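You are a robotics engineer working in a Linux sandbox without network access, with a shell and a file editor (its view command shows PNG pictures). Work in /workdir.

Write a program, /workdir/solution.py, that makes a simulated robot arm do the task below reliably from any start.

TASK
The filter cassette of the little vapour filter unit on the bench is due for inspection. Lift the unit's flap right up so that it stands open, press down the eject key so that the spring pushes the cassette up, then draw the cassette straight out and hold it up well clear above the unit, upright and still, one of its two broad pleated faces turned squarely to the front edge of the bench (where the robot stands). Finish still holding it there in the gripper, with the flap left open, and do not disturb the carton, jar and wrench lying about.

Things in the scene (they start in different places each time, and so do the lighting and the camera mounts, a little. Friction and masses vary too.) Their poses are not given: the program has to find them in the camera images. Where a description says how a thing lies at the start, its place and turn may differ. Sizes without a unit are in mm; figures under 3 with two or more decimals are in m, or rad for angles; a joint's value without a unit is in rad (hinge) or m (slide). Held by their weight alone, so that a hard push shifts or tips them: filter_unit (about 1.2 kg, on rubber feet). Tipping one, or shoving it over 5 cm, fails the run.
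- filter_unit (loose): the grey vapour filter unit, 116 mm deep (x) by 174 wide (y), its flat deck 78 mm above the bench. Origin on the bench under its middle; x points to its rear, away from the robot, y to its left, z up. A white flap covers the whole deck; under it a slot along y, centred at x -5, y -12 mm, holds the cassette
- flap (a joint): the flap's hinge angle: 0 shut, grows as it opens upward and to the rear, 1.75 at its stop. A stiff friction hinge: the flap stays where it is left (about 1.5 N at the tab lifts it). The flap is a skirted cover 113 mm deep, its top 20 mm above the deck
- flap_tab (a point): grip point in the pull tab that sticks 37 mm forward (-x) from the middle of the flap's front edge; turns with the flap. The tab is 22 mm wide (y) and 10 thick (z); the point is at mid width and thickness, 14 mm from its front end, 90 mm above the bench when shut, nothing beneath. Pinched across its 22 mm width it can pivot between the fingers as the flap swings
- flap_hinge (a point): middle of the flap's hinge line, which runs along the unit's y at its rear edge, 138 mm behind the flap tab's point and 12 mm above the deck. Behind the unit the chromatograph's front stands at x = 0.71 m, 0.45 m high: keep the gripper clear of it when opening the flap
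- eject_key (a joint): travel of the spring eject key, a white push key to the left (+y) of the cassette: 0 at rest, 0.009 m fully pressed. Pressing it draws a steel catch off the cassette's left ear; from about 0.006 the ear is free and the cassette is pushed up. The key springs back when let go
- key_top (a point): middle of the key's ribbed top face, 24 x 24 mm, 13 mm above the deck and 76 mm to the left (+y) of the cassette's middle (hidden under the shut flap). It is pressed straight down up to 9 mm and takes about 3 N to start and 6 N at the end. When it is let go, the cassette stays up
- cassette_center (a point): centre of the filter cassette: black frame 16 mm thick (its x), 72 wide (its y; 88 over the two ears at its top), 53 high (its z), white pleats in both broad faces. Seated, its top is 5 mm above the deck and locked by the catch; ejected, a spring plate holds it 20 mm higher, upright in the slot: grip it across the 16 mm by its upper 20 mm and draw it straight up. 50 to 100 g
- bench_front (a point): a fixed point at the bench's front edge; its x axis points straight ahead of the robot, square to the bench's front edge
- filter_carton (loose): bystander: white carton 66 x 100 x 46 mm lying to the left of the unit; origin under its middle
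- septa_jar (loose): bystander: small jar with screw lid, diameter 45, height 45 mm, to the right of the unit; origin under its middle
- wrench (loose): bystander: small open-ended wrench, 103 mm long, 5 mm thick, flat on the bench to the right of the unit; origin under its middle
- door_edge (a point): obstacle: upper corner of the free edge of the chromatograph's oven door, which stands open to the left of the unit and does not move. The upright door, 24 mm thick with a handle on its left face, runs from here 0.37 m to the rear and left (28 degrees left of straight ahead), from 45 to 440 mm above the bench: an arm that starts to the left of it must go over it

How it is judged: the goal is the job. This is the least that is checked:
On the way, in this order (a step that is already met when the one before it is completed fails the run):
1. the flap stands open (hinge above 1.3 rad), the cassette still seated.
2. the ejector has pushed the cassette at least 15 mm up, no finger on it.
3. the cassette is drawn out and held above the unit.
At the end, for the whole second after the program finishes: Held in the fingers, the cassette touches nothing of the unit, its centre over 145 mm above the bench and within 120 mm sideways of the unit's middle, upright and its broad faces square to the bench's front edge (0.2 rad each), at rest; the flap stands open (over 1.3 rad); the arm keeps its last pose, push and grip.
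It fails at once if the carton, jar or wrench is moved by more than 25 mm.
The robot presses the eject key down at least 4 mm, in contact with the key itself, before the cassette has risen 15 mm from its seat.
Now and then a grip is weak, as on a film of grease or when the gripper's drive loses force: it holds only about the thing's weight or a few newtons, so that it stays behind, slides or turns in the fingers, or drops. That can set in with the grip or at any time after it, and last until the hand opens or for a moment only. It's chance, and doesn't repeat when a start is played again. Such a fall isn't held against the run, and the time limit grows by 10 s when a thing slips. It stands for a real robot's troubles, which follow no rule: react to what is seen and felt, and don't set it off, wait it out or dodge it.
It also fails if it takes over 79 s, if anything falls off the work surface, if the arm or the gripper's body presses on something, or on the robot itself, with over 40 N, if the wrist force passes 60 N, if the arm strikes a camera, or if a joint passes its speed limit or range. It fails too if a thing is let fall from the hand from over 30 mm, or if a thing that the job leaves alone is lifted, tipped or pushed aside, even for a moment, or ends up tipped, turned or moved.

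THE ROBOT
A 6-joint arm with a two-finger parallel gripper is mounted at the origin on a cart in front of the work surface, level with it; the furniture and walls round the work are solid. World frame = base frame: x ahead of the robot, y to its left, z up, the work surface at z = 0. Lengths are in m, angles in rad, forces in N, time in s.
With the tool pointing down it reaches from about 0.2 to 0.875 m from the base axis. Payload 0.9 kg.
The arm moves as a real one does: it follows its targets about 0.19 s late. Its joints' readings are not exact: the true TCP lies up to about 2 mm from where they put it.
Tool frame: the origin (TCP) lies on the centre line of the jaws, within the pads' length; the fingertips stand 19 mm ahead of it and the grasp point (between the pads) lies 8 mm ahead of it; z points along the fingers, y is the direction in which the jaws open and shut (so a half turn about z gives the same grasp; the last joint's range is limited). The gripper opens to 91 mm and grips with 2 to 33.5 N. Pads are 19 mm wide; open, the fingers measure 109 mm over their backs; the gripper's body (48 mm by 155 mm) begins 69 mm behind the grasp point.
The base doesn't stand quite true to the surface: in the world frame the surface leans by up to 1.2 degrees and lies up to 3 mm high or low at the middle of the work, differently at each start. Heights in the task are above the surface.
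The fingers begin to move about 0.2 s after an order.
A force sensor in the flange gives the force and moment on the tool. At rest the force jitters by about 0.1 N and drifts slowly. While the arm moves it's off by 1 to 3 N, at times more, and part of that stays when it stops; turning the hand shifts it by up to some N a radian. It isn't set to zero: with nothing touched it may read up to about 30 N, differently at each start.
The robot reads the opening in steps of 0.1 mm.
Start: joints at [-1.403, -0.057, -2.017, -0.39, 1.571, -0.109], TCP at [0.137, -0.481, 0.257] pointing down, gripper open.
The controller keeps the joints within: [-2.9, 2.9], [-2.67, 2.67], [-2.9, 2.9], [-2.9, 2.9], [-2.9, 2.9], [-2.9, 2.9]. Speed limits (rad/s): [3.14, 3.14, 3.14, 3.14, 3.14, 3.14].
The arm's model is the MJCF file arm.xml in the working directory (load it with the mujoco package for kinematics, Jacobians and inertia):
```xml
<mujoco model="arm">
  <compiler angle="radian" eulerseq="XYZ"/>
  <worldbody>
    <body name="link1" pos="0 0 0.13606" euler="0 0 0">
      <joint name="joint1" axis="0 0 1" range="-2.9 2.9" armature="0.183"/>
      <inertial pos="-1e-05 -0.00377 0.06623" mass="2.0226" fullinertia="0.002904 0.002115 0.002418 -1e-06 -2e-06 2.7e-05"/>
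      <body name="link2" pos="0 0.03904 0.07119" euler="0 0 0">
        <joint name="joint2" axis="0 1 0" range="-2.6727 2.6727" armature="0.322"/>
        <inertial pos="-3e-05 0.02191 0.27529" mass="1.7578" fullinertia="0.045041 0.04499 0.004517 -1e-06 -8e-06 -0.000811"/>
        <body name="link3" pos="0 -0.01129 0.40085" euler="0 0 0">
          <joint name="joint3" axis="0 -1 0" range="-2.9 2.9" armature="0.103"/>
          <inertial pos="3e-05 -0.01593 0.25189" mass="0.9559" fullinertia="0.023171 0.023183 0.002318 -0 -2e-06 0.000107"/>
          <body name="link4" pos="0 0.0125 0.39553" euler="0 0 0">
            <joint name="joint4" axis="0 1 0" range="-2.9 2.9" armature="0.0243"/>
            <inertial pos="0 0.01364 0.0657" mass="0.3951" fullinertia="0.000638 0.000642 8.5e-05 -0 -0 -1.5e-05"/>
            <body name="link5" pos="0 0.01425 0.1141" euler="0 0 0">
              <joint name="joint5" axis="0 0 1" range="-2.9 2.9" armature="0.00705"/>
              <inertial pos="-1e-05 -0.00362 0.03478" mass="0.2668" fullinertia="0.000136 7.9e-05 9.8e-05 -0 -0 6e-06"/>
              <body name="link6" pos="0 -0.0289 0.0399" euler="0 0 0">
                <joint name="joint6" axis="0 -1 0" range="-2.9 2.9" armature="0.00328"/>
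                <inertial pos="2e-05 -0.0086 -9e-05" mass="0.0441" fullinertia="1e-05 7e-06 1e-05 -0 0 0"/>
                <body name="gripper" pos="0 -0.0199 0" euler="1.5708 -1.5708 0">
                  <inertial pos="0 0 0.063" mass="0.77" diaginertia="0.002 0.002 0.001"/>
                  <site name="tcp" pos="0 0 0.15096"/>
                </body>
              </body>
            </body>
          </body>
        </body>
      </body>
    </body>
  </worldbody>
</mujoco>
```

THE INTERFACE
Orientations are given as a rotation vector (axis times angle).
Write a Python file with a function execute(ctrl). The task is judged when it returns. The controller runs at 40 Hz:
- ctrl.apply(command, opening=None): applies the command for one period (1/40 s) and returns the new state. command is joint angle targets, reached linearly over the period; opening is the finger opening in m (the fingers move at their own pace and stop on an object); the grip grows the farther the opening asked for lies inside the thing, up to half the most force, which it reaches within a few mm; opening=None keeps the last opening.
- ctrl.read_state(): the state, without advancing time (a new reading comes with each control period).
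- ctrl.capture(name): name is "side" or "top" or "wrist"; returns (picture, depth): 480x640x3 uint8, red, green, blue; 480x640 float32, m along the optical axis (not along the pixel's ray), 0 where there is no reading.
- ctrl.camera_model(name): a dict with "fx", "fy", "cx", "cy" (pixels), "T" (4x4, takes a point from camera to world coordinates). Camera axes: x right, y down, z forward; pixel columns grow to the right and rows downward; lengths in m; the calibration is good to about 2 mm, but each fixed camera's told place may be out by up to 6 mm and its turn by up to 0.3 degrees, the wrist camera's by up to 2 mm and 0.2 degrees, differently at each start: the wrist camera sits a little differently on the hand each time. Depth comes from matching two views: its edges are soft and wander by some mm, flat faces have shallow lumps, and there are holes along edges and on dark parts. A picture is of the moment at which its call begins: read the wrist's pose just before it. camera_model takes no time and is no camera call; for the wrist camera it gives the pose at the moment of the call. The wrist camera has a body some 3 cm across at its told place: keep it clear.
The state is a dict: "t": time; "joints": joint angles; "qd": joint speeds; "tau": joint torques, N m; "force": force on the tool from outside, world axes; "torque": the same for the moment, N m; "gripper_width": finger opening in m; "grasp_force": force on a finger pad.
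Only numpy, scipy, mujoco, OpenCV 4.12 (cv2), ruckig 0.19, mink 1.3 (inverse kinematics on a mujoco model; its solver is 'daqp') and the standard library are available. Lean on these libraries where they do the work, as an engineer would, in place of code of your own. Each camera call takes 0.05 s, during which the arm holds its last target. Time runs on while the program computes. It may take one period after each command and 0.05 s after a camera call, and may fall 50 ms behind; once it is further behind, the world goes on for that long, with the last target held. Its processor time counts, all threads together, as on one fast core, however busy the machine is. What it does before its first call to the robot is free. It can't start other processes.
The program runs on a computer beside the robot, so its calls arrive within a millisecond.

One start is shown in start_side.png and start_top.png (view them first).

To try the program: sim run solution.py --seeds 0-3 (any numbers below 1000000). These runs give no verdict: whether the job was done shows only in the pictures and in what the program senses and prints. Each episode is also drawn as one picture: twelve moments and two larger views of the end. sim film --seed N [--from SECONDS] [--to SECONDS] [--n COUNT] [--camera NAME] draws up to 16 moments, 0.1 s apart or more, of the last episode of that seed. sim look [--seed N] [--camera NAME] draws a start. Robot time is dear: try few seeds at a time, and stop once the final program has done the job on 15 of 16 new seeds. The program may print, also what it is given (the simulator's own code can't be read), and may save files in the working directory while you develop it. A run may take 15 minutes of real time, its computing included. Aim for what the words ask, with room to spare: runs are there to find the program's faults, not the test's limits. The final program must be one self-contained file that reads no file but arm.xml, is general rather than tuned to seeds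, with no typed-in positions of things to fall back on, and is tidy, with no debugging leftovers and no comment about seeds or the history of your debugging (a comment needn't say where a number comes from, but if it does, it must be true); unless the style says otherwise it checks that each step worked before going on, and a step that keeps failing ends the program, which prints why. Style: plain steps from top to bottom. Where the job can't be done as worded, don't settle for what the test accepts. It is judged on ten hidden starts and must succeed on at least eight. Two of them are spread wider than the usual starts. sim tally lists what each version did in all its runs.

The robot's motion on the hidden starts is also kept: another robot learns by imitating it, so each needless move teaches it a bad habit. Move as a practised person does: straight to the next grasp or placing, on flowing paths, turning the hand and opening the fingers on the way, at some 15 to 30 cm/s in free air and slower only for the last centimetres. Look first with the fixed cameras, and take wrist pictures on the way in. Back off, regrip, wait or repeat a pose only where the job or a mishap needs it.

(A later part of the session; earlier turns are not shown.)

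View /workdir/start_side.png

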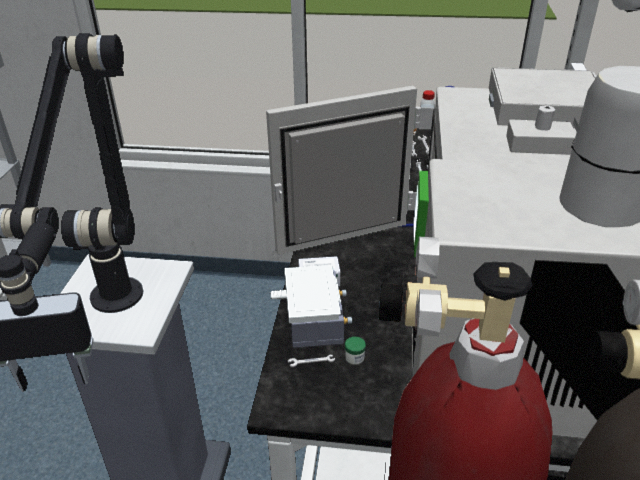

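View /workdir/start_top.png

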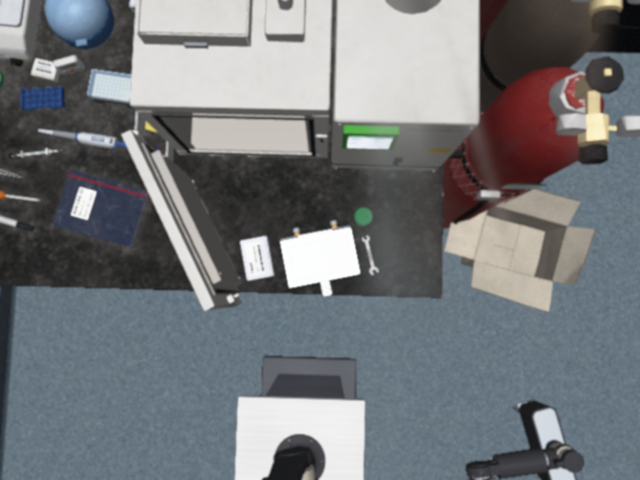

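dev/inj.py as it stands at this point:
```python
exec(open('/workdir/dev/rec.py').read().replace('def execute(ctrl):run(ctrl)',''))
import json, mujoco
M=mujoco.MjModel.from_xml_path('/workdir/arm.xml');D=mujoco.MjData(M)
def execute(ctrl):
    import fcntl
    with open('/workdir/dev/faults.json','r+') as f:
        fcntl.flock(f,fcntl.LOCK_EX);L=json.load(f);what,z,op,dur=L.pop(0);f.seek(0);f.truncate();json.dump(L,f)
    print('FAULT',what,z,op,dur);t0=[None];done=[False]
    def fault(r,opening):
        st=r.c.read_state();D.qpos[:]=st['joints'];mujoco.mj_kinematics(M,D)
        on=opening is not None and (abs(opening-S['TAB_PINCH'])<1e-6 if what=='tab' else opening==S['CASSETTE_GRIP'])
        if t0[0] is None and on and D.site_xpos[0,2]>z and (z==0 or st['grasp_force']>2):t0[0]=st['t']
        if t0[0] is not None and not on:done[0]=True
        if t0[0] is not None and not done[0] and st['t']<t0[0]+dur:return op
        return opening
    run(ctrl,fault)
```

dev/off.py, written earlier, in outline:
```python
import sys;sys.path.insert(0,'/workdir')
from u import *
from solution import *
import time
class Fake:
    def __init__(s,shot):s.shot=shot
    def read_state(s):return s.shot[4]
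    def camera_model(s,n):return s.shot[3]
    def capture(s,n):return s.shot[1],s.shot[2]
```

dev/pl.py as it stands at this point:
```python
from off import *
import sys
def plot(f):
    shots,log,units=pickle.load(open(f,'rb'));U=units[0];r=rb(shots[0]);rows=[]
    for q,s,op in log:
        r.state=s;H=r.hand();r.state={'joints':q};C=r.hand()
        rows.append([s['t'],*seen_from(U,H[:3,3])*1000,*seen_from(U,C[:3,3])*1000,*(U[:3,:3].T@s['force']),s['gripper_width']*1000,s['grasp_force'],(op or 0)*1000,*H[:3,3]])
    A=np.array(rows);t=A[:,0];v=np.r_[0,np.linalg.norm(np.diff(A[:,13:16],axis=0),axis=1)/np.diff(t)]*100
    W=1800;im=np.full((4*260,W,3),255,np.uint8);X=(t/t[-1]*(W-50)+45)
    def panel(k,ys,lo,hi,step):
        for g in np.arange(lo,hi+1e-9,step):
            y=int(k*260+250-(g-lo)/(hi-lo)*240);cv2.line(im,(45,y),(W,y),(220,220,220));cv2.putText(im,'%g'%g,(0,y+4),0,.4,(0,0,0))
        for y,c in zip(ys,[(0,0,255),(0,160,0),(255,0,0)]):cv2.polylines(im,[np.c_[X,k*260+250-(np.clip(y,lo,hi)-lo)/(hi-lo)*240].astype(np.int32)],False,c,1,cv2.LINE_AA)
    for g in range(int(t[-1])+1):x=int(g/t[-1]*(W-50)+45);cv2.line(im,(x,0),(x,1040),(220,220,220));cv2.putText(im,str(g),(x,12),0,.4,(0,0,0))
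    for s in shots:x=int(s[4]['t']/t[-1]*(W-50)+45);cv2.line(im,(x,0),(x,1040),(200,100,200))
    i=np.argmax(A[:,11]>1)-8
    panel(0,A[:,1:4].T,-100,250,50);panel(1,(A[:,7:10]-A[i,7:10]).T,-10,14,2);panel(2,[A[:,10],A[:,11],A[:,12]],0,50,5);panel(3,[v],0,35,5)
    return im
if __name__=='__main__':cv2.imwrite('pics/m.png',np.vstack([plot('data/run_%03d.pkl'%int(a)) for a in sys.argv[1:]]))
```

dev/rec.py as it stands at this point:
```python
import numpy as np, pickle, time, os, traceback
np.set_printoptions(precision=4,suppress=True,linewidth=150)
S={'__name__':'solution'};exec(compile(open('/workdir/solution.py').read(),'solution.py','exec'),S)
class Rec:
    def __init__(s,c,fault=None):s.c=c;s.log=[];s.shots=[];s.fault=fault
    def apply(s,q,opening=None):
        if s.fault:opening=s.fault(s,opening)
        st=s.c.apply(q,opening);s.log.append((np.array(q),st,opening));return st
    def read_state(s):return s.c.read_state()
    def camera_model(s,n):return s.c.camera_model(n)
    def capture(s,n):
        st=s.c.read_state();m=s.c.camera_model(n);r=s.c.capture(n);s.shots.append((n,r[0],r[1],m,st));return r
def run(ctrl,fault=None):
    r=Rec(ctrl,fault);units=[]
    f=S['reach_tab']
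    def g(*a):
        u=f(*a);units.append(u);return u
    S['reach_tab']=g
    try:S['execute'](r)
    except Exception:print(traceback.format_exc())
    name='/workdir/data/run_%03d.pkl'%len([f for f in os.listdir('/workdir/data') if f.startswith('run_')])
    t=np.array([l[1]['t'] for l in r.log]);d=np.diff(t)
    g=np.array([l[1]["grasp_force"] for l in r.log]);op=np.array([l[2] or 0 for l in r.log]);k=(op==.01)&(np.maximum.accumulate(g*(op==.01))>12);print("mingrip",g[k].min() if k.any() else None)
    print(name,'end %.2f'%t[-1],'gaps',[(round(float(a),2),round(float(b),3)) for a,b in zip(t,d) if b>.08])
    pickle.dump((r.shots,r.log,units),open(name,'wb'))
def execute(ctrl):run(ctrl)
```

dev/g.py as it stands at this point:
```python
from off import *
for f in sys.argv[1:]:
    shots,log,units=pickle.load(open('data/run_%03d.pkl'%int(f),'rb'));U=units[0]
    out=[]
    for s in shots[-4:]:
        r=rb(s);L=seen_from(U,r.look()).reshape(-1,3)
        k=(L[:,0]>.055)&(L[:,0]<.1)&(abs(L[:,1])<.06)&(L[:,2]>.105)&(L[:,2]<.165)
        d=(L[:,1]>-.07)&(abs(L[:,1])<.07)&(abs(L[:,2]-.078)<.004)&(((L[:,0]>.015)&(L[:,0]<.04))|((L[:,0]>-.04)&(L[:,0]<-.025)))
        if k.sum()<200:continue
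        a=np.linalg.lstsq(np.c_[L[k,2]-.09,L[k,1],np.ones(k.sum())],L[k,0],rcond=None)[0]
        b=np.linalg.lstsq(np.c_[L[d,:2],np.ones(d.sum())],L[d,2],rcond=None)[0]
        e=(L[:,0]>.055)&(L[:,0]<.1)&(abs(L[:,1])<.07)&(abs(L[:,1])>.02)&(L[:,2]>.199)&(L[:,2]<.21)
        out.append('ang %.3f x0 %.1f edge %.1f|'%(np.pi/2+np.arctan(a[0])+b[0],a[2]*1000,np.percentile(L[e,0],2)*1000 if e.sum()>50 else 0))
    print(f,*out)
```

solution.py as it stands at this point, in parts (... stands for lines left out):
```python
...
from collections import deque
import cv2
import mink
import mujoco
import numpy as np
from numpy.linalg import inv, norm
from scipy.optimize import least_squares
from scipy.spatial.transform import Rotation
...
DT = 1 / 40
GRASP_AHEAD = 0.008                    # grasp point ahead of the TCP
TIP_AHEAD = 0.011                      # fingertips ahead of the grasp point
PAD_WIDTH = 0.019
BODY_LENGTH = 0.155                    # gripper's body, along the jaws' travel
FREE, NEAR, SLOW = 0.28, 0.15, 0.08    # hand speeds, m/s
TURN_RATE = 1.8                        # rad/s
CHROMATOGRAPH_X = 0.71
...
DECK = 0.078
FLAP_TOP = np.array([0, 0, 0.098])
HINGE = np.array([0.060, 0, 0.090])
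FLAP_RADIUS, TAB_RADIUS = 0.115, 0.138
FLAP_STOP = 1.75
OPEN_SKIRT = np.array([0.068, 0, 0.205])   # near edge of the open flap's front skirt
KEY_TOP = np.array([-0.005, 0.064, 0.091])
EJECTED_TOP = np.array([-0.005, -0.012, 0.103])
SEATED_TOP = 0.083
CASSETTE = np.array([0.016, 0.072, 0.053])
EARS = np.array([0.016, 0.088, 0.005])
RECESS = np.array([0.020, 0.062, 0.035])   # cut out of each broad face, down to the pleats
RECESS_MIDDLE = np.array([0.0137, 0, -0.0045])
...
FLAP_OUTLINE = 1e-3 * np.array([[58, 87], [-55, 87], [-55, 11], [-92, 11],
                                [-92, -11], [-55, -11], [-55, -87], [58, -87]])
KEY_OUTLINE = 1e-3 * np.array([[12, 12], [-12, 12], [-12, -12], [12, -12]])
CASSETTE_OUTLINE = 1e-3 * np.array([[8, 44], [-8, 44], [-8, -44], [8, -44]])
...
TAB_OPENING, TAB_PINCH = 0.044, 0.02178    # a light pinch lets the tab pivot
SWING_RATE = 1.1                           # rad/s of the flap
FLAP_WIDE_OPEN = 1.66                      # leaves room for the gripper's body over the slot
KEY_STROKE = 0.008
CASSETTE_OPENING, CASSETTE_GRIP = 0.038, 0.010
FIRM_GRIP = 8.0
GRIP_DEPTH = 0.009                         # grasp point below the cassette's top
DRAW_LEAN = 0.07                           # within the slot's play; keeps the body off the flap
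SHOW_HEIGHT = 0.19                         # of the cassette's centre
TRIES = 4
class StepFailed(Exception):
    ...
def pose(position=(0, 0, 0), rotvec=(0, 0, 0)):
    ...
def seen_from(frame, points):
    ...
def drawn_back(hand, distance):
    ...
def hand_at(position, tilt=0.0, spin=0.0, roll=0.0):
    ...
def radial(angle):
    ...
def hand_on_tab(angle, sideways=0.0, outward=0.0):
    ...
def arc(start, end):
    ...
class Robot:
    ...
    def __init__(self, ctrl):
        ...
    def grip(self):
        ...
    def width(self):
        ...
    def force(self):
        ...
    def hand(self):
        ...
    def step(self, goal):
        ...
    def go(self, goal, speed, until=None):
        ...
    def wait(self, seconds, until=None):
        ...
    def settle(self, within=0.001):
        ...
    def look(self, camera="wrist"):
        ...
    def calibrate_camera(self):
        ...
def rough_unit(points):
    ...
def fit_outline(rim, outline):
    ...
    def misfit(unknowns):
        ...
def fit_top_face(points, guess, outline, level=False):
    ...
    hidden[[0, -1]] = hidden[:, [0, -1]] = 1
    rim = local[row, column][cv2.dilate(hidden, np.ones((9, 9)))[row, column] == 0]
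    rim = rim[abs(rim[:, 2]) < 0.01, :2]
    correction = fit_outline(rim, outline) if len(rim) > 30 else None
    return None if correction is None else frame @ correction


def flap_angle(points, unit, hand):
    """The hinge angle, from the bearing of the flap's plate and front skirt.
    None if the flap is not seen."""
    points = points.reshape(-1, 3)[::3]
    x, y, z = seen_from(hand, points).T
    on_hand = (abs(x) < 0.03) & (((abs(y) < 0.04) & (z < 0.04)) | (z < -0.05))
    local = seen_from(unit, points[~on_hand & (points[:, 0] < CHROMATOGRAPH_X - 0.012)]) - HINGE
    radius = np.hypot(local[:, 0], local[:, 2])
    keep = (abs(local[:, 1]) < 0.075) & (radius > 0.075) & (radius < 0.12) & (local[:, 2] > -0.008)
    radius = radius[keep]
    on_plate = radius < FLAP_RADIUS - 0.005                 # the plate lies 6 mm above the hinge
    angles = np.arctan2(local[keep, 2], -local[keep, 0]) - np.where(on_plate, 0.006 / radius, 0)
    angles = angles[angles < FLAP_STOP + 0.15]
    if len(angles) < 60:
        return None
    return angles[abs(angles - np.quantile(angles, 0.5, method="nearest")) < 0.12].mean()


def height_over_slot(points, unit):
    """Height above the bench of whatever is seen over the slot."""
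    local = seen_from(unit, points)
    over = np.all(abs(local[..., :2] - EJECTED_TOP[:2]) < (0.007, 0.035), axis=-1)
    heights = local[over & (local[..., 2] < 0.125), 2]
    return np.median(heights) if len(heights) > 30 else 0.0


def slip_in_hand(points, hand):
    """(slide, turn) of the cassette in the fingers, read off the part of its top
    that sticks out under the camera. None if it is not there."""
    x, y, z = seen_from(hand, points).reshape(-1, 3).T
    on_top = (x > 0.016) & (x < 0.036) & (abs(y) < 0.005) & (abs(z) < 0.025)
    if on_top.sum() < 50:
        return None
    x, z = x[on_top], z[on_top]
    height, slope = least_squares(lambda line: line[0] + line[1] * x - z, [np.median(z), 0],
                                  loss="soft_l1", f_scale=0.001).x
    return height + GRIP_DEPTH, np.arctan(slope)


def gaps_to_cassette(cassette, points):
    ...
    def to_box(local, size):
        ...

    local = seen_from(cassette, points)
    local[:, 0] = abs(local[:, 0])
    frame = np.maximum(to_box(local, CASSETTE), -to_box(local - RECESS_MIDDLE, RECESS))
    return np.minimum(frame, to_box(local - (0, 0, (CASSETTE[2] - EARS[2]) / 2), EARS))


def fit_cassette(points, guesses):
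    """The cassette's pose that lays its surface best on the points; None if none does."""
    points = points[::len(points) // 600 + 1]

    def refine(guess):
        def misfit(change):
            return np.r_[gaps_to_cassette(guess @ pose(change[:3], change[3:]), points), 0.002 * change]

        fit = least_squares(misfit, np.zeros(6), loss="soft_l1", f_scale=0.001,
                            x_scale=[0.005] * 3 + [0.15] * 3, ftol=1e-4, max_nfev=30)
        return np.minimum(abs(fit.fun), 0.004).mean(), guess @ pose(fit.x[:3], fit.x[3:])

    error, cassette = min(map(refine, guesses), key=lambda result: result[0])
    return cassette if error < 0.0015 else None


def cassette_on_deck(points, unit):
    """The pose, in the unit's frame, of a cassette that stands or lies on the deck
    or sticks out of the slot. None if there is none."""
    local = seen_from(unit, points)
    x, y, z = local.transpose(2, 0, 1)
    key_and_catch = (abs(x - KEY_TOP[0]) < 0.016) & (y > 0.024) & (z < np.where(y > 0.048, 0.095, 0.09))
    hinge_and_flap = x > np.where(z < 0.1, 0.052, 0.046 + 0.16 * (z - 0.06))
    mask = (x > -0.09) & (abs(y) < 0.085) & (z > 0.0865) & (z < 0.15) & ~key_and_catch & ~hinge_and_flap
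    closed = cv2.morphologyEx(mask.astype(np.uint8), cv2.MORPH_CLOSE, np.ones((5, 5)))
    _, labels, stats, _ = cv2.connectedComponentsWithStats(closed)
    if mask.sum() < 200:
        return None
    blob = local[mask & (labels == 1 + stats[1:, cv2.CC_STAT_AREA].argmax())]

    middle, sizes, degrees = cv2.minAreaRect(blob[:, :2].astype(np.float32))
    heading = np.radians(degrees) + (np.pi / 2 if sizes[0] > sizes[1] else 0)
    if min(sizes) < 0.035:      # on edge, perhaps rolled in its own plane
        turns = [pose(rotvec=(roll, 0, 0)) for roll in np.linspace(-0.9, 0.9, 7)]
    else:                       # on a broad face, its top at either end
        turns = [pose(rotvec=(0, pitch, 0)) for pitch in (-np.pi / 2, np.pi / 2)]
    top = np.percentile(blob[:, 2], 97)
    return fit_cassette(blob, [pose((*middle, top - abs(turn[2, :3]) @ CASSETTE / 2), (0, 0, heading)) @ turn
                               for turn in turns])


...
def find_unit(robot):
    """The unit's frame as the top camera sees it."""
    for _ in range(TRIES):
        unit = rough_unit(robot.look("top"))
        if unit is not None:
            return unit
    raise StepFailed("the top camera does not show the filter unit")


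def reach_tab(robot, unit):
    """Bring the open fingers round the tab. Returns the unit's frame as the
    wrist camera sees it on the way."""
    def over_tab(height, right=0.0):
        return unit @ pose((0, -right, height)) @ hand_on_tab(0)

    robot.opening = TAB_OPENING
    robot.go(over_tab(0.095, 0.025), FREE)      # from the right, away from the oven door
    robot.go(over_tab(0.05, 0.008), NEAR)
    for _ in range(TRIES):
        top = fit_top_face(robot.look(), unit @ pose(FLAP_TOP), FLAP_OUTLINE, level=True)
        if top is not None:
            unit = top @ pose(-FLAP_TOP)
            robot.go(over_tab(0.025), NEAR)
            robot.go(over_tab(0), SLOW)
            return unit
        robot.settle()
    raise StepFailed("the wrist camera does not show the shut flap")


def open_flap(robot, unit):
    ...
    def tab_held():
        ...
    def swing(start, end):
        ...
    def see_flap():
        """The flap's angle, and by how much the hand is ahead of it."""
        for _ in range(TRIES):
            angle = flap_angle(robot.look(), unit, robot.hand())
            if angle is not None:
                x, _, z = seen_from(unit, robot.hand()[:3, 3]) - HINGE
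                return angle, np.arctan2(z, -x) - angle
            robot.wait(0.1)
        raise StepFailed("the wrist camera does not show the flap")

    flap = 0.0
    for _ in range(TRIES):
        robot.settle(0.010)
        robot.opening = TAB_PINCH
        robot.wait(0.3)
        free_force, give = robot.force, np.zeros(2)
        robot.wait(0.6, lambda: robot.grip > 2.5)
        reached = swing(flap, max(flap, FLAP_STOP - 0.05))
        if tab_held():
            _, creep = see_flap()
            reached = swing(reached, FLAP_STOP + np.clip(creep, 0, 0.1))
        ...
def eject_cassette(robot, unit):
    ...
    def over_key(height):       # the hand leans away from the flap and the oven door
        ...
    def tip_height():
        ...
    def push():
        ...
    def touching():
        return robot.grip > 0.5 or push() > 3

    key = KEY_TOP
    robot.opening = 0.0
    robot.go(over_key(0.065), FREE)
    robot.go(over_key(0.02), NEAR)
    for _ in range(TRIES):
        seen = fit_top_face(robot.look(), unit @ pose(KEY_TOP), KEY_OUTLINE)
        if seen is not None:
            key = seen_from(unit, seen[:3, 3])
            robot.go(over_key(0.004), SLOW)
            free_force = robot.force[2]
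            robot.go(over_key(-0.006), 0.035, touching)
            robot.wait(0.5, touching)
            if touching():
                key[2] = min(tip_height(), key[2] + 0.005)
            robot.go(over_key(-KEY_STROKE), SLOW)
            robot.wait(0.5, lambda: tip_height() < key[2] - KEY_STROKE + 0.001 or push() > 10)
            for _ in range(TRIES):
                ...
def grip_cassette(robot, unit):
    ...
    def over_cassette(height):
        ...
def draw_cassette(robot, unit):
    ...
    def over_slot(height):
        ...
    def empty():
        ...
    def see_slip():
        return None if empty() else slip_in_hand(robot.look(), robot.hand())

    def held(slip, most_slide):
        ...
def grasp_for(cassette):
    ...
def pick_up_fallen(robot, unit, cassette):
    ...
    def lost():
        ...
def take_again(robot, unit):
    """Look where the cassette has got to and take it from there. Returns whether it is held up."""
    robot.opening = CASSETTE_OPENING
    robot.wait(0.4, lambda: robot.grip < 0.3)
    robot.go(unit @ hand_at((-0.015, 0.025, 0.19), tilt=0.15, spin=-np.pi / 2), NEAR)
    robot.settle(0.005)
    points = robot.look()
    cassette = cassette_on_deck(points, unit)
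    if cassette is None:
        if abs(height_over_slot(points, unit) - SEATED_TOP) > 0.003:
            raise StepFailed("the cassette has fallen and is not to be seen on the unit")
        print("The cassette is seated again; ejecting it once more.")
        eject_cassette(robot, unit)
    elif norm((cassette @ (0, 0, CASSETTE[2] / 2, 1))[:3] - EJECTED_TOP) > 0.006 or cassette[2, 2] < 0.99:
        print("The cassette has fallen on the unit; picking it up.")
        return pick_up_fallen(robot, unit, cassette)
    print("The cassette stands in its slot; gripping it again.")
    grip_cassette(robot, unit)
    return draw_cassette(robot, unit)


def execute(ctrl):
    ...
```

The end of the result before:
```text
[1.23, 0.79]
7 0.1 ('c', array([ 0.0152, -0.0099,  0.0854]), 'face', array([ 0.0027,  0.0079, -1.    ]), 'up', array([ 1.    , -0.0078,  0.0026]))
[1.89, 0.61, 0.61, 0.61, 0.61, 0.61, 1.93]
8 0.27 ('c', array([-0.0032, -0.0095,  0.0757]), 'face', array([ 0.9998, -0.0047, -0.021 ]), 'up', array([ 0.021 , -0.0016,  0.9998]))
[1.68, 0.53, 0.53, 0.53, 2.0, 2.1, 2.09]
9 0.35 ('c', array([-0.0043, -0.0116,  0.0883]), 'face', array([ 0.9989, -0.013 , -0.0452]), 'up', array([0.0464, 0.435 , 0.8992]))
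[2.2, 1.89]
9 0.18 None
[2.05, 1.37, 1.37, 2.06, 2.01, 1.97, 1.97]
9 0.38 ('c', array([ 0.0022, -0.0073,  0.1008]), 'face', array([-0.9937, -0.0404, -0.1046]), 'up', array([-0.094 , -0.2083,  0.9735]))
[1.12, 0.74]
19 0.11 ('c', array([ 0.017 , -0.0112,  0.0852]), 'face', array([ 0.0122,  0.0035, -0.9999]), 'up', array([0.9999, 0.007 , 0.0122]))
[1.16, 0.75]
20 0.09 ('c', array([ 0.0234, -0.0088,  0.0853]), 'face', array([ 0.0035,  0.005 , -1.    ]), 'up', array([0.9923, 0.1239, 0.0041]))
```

```bash
cd /workdir; cat > dev/rec.py <<'E'
import numpy as np, pickle, time, os, traceback, random
np.set_printoptions(precision=4,suppress=True,linewidth=150)
S={'__name__':'solution'};exec(compile(open('/workdir/solution.py').read(),'solution.py','exec'),S)
class Rec:
    def __init__(s,c,fault=None):s.c=c;s.log=[];s.shots=[];s.fault=fault
    def apply(s,q,opening=None):
        if s.fault:opening=s.fault(s,opening)
        st=s.c.apply(q,opening);s.log.append((np.array(q),st,opening));return st
    def read_state(s):return s.c.read_state()
    def camera_model(s,n):return s.c.camera_model(n)
    def capture(s,n):
        st=s.c.read_state();m=s.c.camera_model(n);r=s.c.capture(n);s.shots.append((n,r[0],r[1],m,st));return r
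def run(ctrl,fault=None):
    r=Rec(ctrl,fault);units=[];notes=[]
    def spy(name,fmt):
        f=S[name]
        def g(*a,**k):
            v=f(*a,**k);notes.append('%s@%.1f=%s'%(name[:6],r.c.read_state()['t'],None if v is None else fmt(v)));return v
        S[name]=g
    spy('reach_tab',lambda u:(units.append(u),np.r_[u[:2,3],u[1,0]].round(3))[1])
    spy('flap_angle',lambda a:'%.3f'%a);spy('slip_in_hand',lambda v:'%.1fmm,%.2f'%(v[0]*1e3,v[1]))
    spy('height_over_slot',lambda a:'%.3f'%a);spy('fit_cassette',lambda c:(c[:3,3].round(3),c[:3,2].round(2)))
    try:S['execute'](r)
    except Exception:print(traceback.format_exc())
    name='/workdir/data/run_%03d.pkl'%(1+max(int(f[4:7]) for f in os.listdir('/workdir/data') if f.startswith('run_')))
    t=np.array([l[1]['t'] for l in r.log]);d=np.diff(t)
    print(*notes)
    print(name,'end %.2f'%t[-1],'gaps',[(round(float(a),2),round(float(b),3)) for a,b in zip(t,d) if b>.08],'|q|',abs(np.array([l[0] for l in r.log])).max(0).round(2))
    pickle.dump((r.shots[:2]+r.shots[2:][-18:],r.log,units),open(name,'wb'))
def execute(ctrl):run(ctrl)
E
echo '[["cas",0.125,0.018,0.25],["cas",0.155,0.018,0.25],["cas",0.185,0.018,0.25],["cas",0.18,0.018,0.25]]' > dev/faults.json; sim run dev/inj.py --seeds 15,20,9,52
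```

```text
seed 15: ran (18.52 s)
  peaks (forces smoothed over 0.04 s; joint_speed as a share of its limit): {'wrist_N': 6.32, 'joint_speed': 0.6}
  printed:
    FAULT cas 0.125 0.018 0.25
    The cassette has fallen on the unit; picking it up.
    The cassette is held up above the unit.
    reach_@2.8=[ 0.591 -0.133 -0.3  ] flap_a@5.2=1.329 flap_a@5.7=1.693 height@8.0=0.102 slip_i@10.3=-0.3mm,0.00 fit_ca@12.0=(array([ 0.02 , -0.011,  0.085]), array([1.  , 0.  , 0.01])) fit_ca@17.2=(array([-0.001,  0.   ,  0.008]), array([0.96, 0.  , 0.27]))
    /workdir/data/run_023.pkl end 17.18 gaps [] |q| [1.4  0.46 2.24 2.55 2.05 1.6 ]
seed 20: ran (18.4 s)
  peaks (forces smoothed over 0.04 s; joint_speed as a share of its limit): {'wrist_N': 6.24, 'joint_speed': 0.61}
  printed:
    FAULT cas 0.155 0.018 0.25
    The cassette has fallen on the unit; picking it up.
    The cassette is held up above the unit.
    reach_@2.6=[ 0.548 -0.176  0.005] flap_a@4.9=1.333 flap_a@5.5=1.699 height@7.7=0.102 slip_i@10.0=-0.1mm,-0.01 fit_ca@11.8=(array([ 0.023, -0.009,  0.085]), array([0.99, 0.14, 0.01])) fit_ca@17.1=(array([-0.   ,  0.   ,  0.008]), array([ 0.96, -0.01,  0.27]))
    /workdir/data/run_022.pkl end 17.05 gaps [] |q| [1.4  0.4  2.3  2.58 2.26 1.18]
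seed 9: ran (17.55 s, 0.07 s of it while the program computed)
  peaks (forces smoothed over 0.04 s; joint_speed as a share of its limit): {'wrist_N': 6.19, 'joint_speed': 0.56}
  printed:
    FAULT cas 0.18 0.018 0.25
    The cassette has fallen on the unit; picking it up.
    The cassette is held up above the unit.
    reach_@2.8=[ 0.582 -0.121  0.172] flap_a@5.2=1.336 flap_a@5.7=1.700 height@7.9=0.102 slip_i@10.2=-0.2mm,0.01 fit_ca@12.1=(array([-0.005, -0.012,  0.089]), array([-0.01, -0.42,  0.91])) fit_ca@16.2=(array([0.005, 0.   , 0.022]), array([ 0.39, -0.01, -0.92]))
    /workdir/data/run_024.pkl end 16.20 gaps [(12.0, 0.15)] |q| [1.4  0.39 2.18 1.16 1.79 1.39]
seed 52: ran (17.04 s, 0.07 s of it while the program computed)
  peaks (forces smoothed over 0.04 s; joint_speed as a share of its limit): {'wrist_N': 6.34, 'joint_speed': 0.57}
  printed:
    FAULT cas 0.185 0.018 0.25
    The cassette has fallen on the unit; picking it up.
    The cassette is held up above the unit.
    reach_@3.0=[ 0.525 -0.003 -0.318] flap_a@5.3=1.337 flap_a@5.8=1.703 height@8.1=0.101 slip_i@10.4=-0.1mm,0.00 slip_i@11.6=None fit_ca@12.4=(array([-0.002, -0.019,  0.103]), array([-0.06, -0.02,  1.  ])) fit_ca@15.7=(array([0.004, 0.004, 0.018]), array([ 0.  , -0.07, -1.  ]))
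    /workdir/data/run_021.pkl end 15.69 gaps [(12.25, 0.142)] |q| [1.4  0.34 2.35 1.27 1.68 1.85]
seed 9 drawn, picture: /workdir/pics/film_32_9.png
seed 15 drawn, picture: /workdir/pics/film_32_15.png
seed 20 drawn, picture: /workdir/pics/film_32_20.png
seed 52 drawn, picture: /workdir/pics/film_32_52.png
4 run
```

```bash
cd /workdir; sim film --seed 15 --from 11.5 --to 18.4 --n 12 --camera side; python -c "
import cv2,numpy as np
a=[cv2.imread(f'pics/film_32_{s}.png')[450:] for s in (9,15,20,52)]
cv2.imwrite('pics/m.png',cv2.resize(np.vstack([np.hstack(a[:2]),np.hstack(a[2:])]),None,fx=.8,fy=.8))"; ls pics | grep part
```

View /workdir/pics/m.png

```text
picture: /workdir/pics/part_1_15.png
part_0_15.png
part_1_15.png
```

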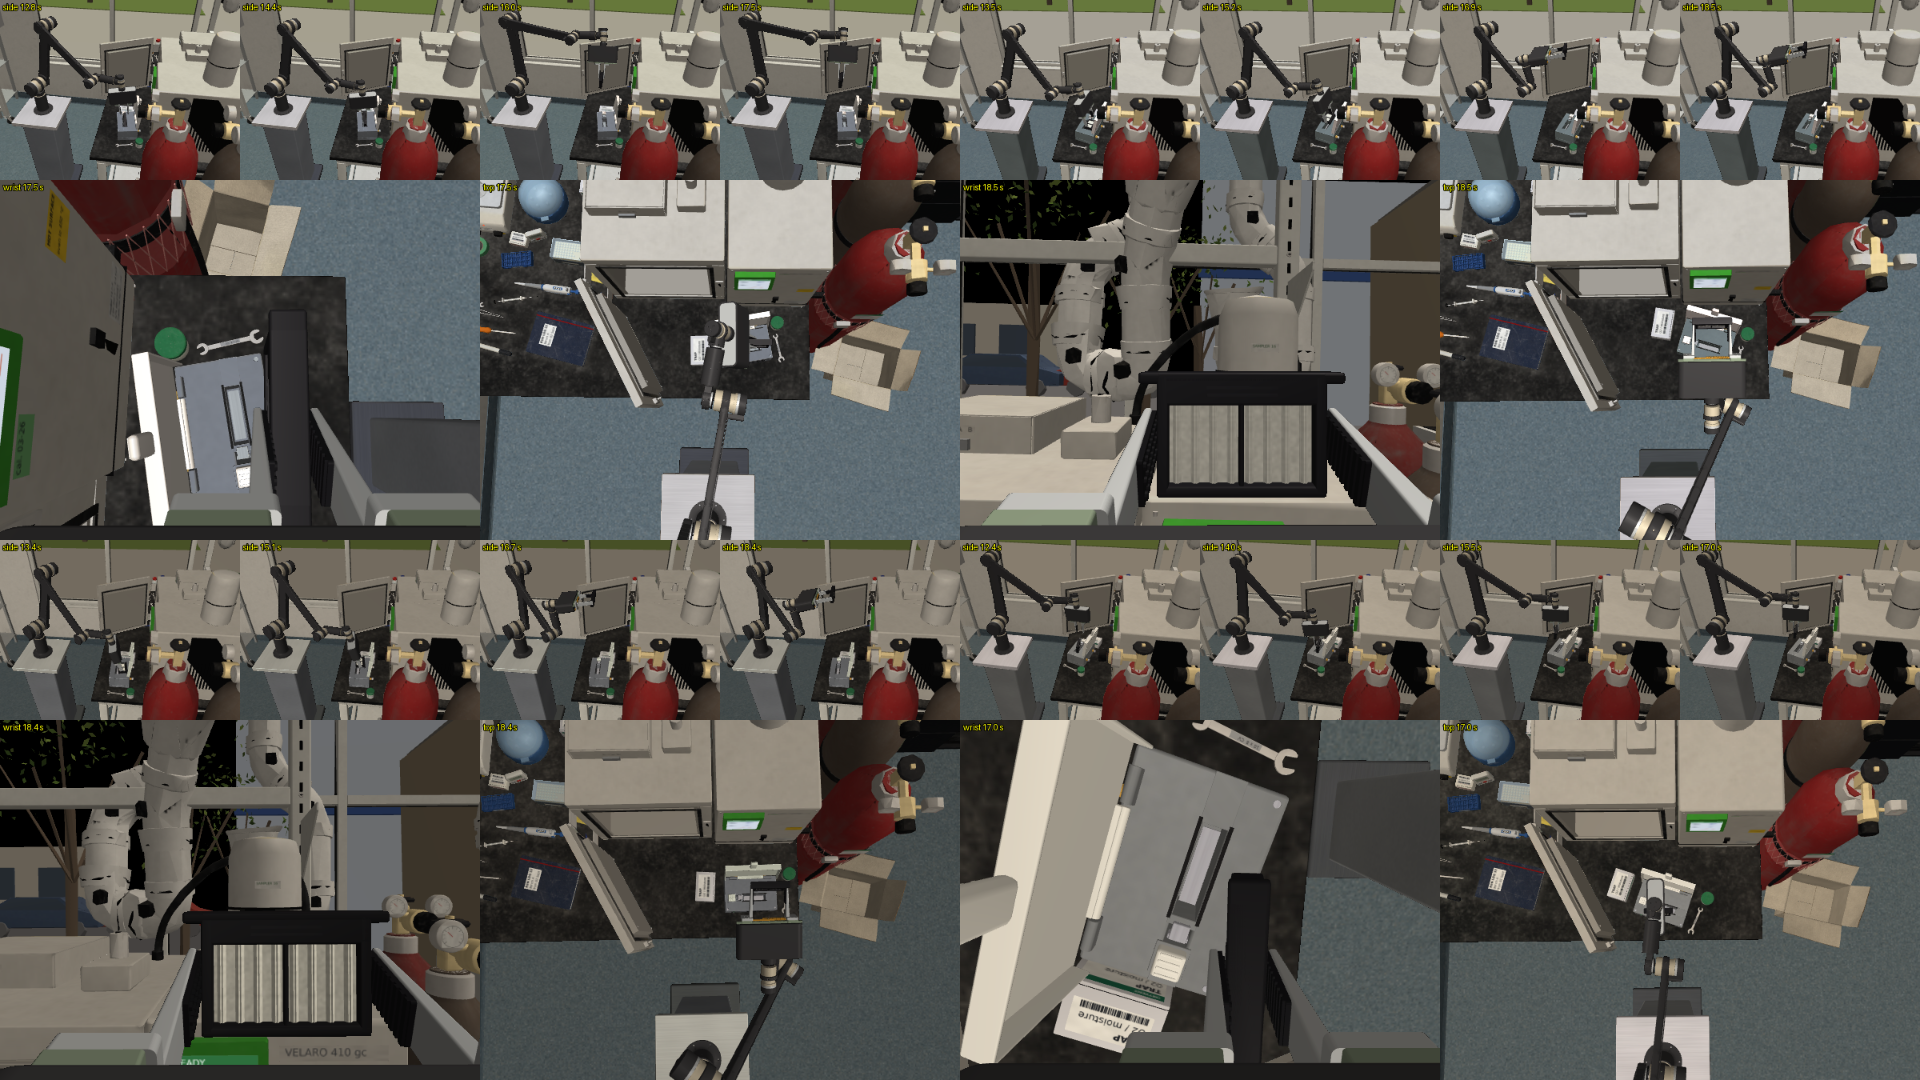

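```bash
cd /workdir; sed -i 's/for s in shots\[-4:\]/for s in shots[5:8]/' dev/g.py; python dev/g.py 21 22 23 24; python - <<'E'
import pickle,numpy as np
np.set_printoptions(precision=4,suppress=True)
for f in (22,23):
    _,log,_=pickle.load(open(f'data/run_0{f}.pkl','rb'));q,s,_=log[-1];print(s['joints']-q,s['tau'])
E
echo '[["cas",0,0.0161,9],["cas",0.14,0.01596,9],["cas",0.15,0.0165,0.125],["tab",0.21,0.0225,9]]' > dev/faults.json; sim run dev/inj.py --seeds 24-27
```

```text
21 ang 1.713 x0 63.4 edge 65.7| ang 1.713 x0 63.6 edge 0.0| ang 1.714 x0 64.0 edge 0.0|
22 ang 1.723 x0 63.4 edge 66.4| ang 1.722 x0 63.3 edge 0.0| ang 1.722 x0 63.7 edge 0.0|
23 ang 1.717 x0 64.9 edge 67.5| ang 1.720 x0 64.8 edge 0.0| ang 1.722 x0 65.2 edge 0.0|
24 ang 1.721 x0 62.1 edge 65.7| ang 1.716 x0 62.2 edge 0.0| ang 1.716 x0 62.6 edge 0.0|
[-0.0014 -0.0026 -0.0035  0.0032  0.0039 -0.0022] [ 0.6408 -8.3694  7.4338 -0.3537 -0.2331  0.0577]
[ 0.0001 -0.0022 -0.003   0.0021  0.0022 -0.001 ] [-0.735  -9.1403  7.6301 -0.4389 -0.1881  0.0528]
seed 24: ran (18.23 s, 0.11 s of it while the program computed)
  peaks (forces smoothed over 0.04 s; joint_speed as a share of its limit): {'wrist_N': 10.28, 'joint_speed': 0.56}
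  printed:
    FAULT cas 0 0.0161 9
    The cassette is slipping; putting it back to grip it again.
    The cassette stands in its slot; gripping it again.
    The cassette is held up above the unit.
    reach_@2.8=[ 0.59  -0.128 -0.007] flap_a@5.1=1.345 flap_a@5.6=1.707 height@7.8=0.097 slip_i@10.6=0.4mm,-0.01 fit_ca@13.7=(array([-0.005, -0.009,  0.075]), array([-0.01,  0.  ,  1.  ])) slip_i@15.8=0.2mm,0.01 slip_i@16.9=0.3mm,0.00
    /workdir/data/run_026.pkl end 16.88 gaps [(13.5, 0.183)] |q| [1.4  0.4  2.19 1.22 1.77 1.29]
seed 25: ran (14.75 s, 0.05 s of it while the program computed)
  peaks (forces smoothed over 0.04 s; joint_speed as a share of its limit): {'wrist_N': 6.26, 'joint_speed': 0.56}
  printed:
    FAULT tab 0.21 0.0225 9
    The flap stayed behind at 1.18 rad; taking the tab again.
    The cassette is held up above the unit.
    reach_@2.6=[ 0.574 -0.148 -0.091] flap_a@5.2=1.179 flap_a@7.1=1.341 flap_a@7.6=1.699 height@9.8=0.102 slip_i@12.2=0.2mm,-0.01 slip_i@13.4=0.3mm,-0.01
    /workdir/data/run_025.pkl end 13.35 gaps [] |q| [1.4  0.38 2.19 1.2  1.74 1.3 ]
seed 26: ran (17.19 s, 0.07 s of it while the program computed)
  peaks (forces smoothed over 0.04 s; joint_speed as a share of its limit): {'wrist_N': 6.42, 'joint_speed': 0.55}
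  printed:
    FAULT cas 0.15 0.0165 0.125
    The cassette has fallen on the unit; picking it up.
    The cassette is held up above the unit.
    reach_@2.6=[ 0.57  -0.183  0.124] flap_a@5.0=1.342 flap_a@5.5=1.702 height@7.7=0.102 slip_i@10.1=-0.3mm,0.00 fit_ca@11.9=(array([-0.003, -0.011,  0.089]), array([-0.05,  0.43,  0.9 ])) fit_ca@15.9=(array([-0.   , -0.001,  0.02 ]), array([-0.43, -0.04, -0.9 ]))
    /workdir/data/run_028.pkl end 15.84 gaps [(11.82, 0.142)] |q| [1.4  0.4  2.16 1.16 1.94 1.15]
seed 27: ran (19.68 s, 0.08 s of it while the program computed)
  peaks (forces smoothed over 0.04 s; joint_speed as a share of its limit): {'wrist_N': 5.81, 'joint_speed': 0.58}
  printed:
    FAULT cas 0.14 0.01596 9
    The cassette is slipping; putting it back to grip it again.
    The cassette stands in its slot; gripping it again.
    The cassette is held up above the unit.
    reach_@2.9=[ 0.515 -0.015 -0.135] flap_a@5.2=1.351 flap_a@5.7=1.696 height@8.0=0.102 slip_i@10.3=-0.1mm,0.01 slip_i@11.5=0.0mm,0.00 fit_ca@15.1=(array([-0.005, -0.012,  0.075]), array([ 0.03, -0.  ,  1.  ])) slip_i@17.3=-0.2mm,0.01 slip_i@18.4=-0.1mm,0.01
    /workdir/data/run_027.pkl end 18.33 gaps [(14.95, 0.158)] |q| [1.4  0.35 2.4  1.31 1.72 1.62]
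seed 24 drawn, picture: /workdir/pics/film_36_24.png
seed 25 drawn, picture: /workdir/pics/film_36_25.png
seed 26 drawn, picture: /workdir/pics/film_36_26.png
seed 27 drawn, picture: /workdir/pics/film_36_27.png
4 run
```

```bash
cd /workdir; python - <<'E'
s=open('solution.py').read()
def rep(a,b):
    global s
    assert s.count(a)==1,a
    s=s.replace(a,b)
rep("FLAP_STOP + np.clip(creep, 0, 0.1))","FLAP_STOP + np.clip(creep + 0.015, 0.03, 0.11))")
rep('''    _, labels, stats, _ = cv2.connectedComponentsWithStats(closed)
    if mask.sum() < 200:
        return None
    blob = local[mask & (labels == 1 + stats[1:, cv2.CC_STAT_AREA].argmax())]
''','''    labels = cv2.connectedComponents(closed)[1]
    blob = local[mask & (labels == np.bincount(labels[mask], minlength=1).argmax())]
    if len(blob) < 300:
        return None
''')
rep("the cassette has fallen and is not to be seen on the unit","the cassette has fallen and is not recognised on the unit")
rep('''        for _ in range(TRIES):
            held = held or take_again(robot, unit)
        if not held:
''','''        for _ in range(TRIES):
            if not held:
                held = take_again(robot, unit)
        if not held:
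''')
open('solution.py','w').write(s)
E
cat > dev/n.py <<'E'
from off import *
for f in (21,22,23,25,27):
    shots,log,units=pickle.load(open('data/run_%03d.pkl'%f,'rb'));U=units[0]
    r0=rb(shots[1]);r0.calibrate_camera();o=[]
    for s in shots[3:]:
        r=rb(s);r.camera_shift=r0.camera_shift;P=r.look();h=height_over_slot(P,U)
        if abs(h-.083)<.003:o.append((round(s[4]['t'],1),round(float(h),4),cassette_on_deck(P,U) is None))
    print(f,o)
E
python dev/n.py; python dev/pl.py 26 25
```

View /workdir/pics/m.png

```text
21 [(5.3, 0.0847, True), (7.0, 0.0829, True)]
22 [(6.5, 0.083, True)]
23 [(6.8, 0.0828, True)]
25 [(7.0, 0.0838, True), (8.7, 0.0828, True)]
27 [(5.2, 0.0837, True), (6.8, 0.0829, True)]
```

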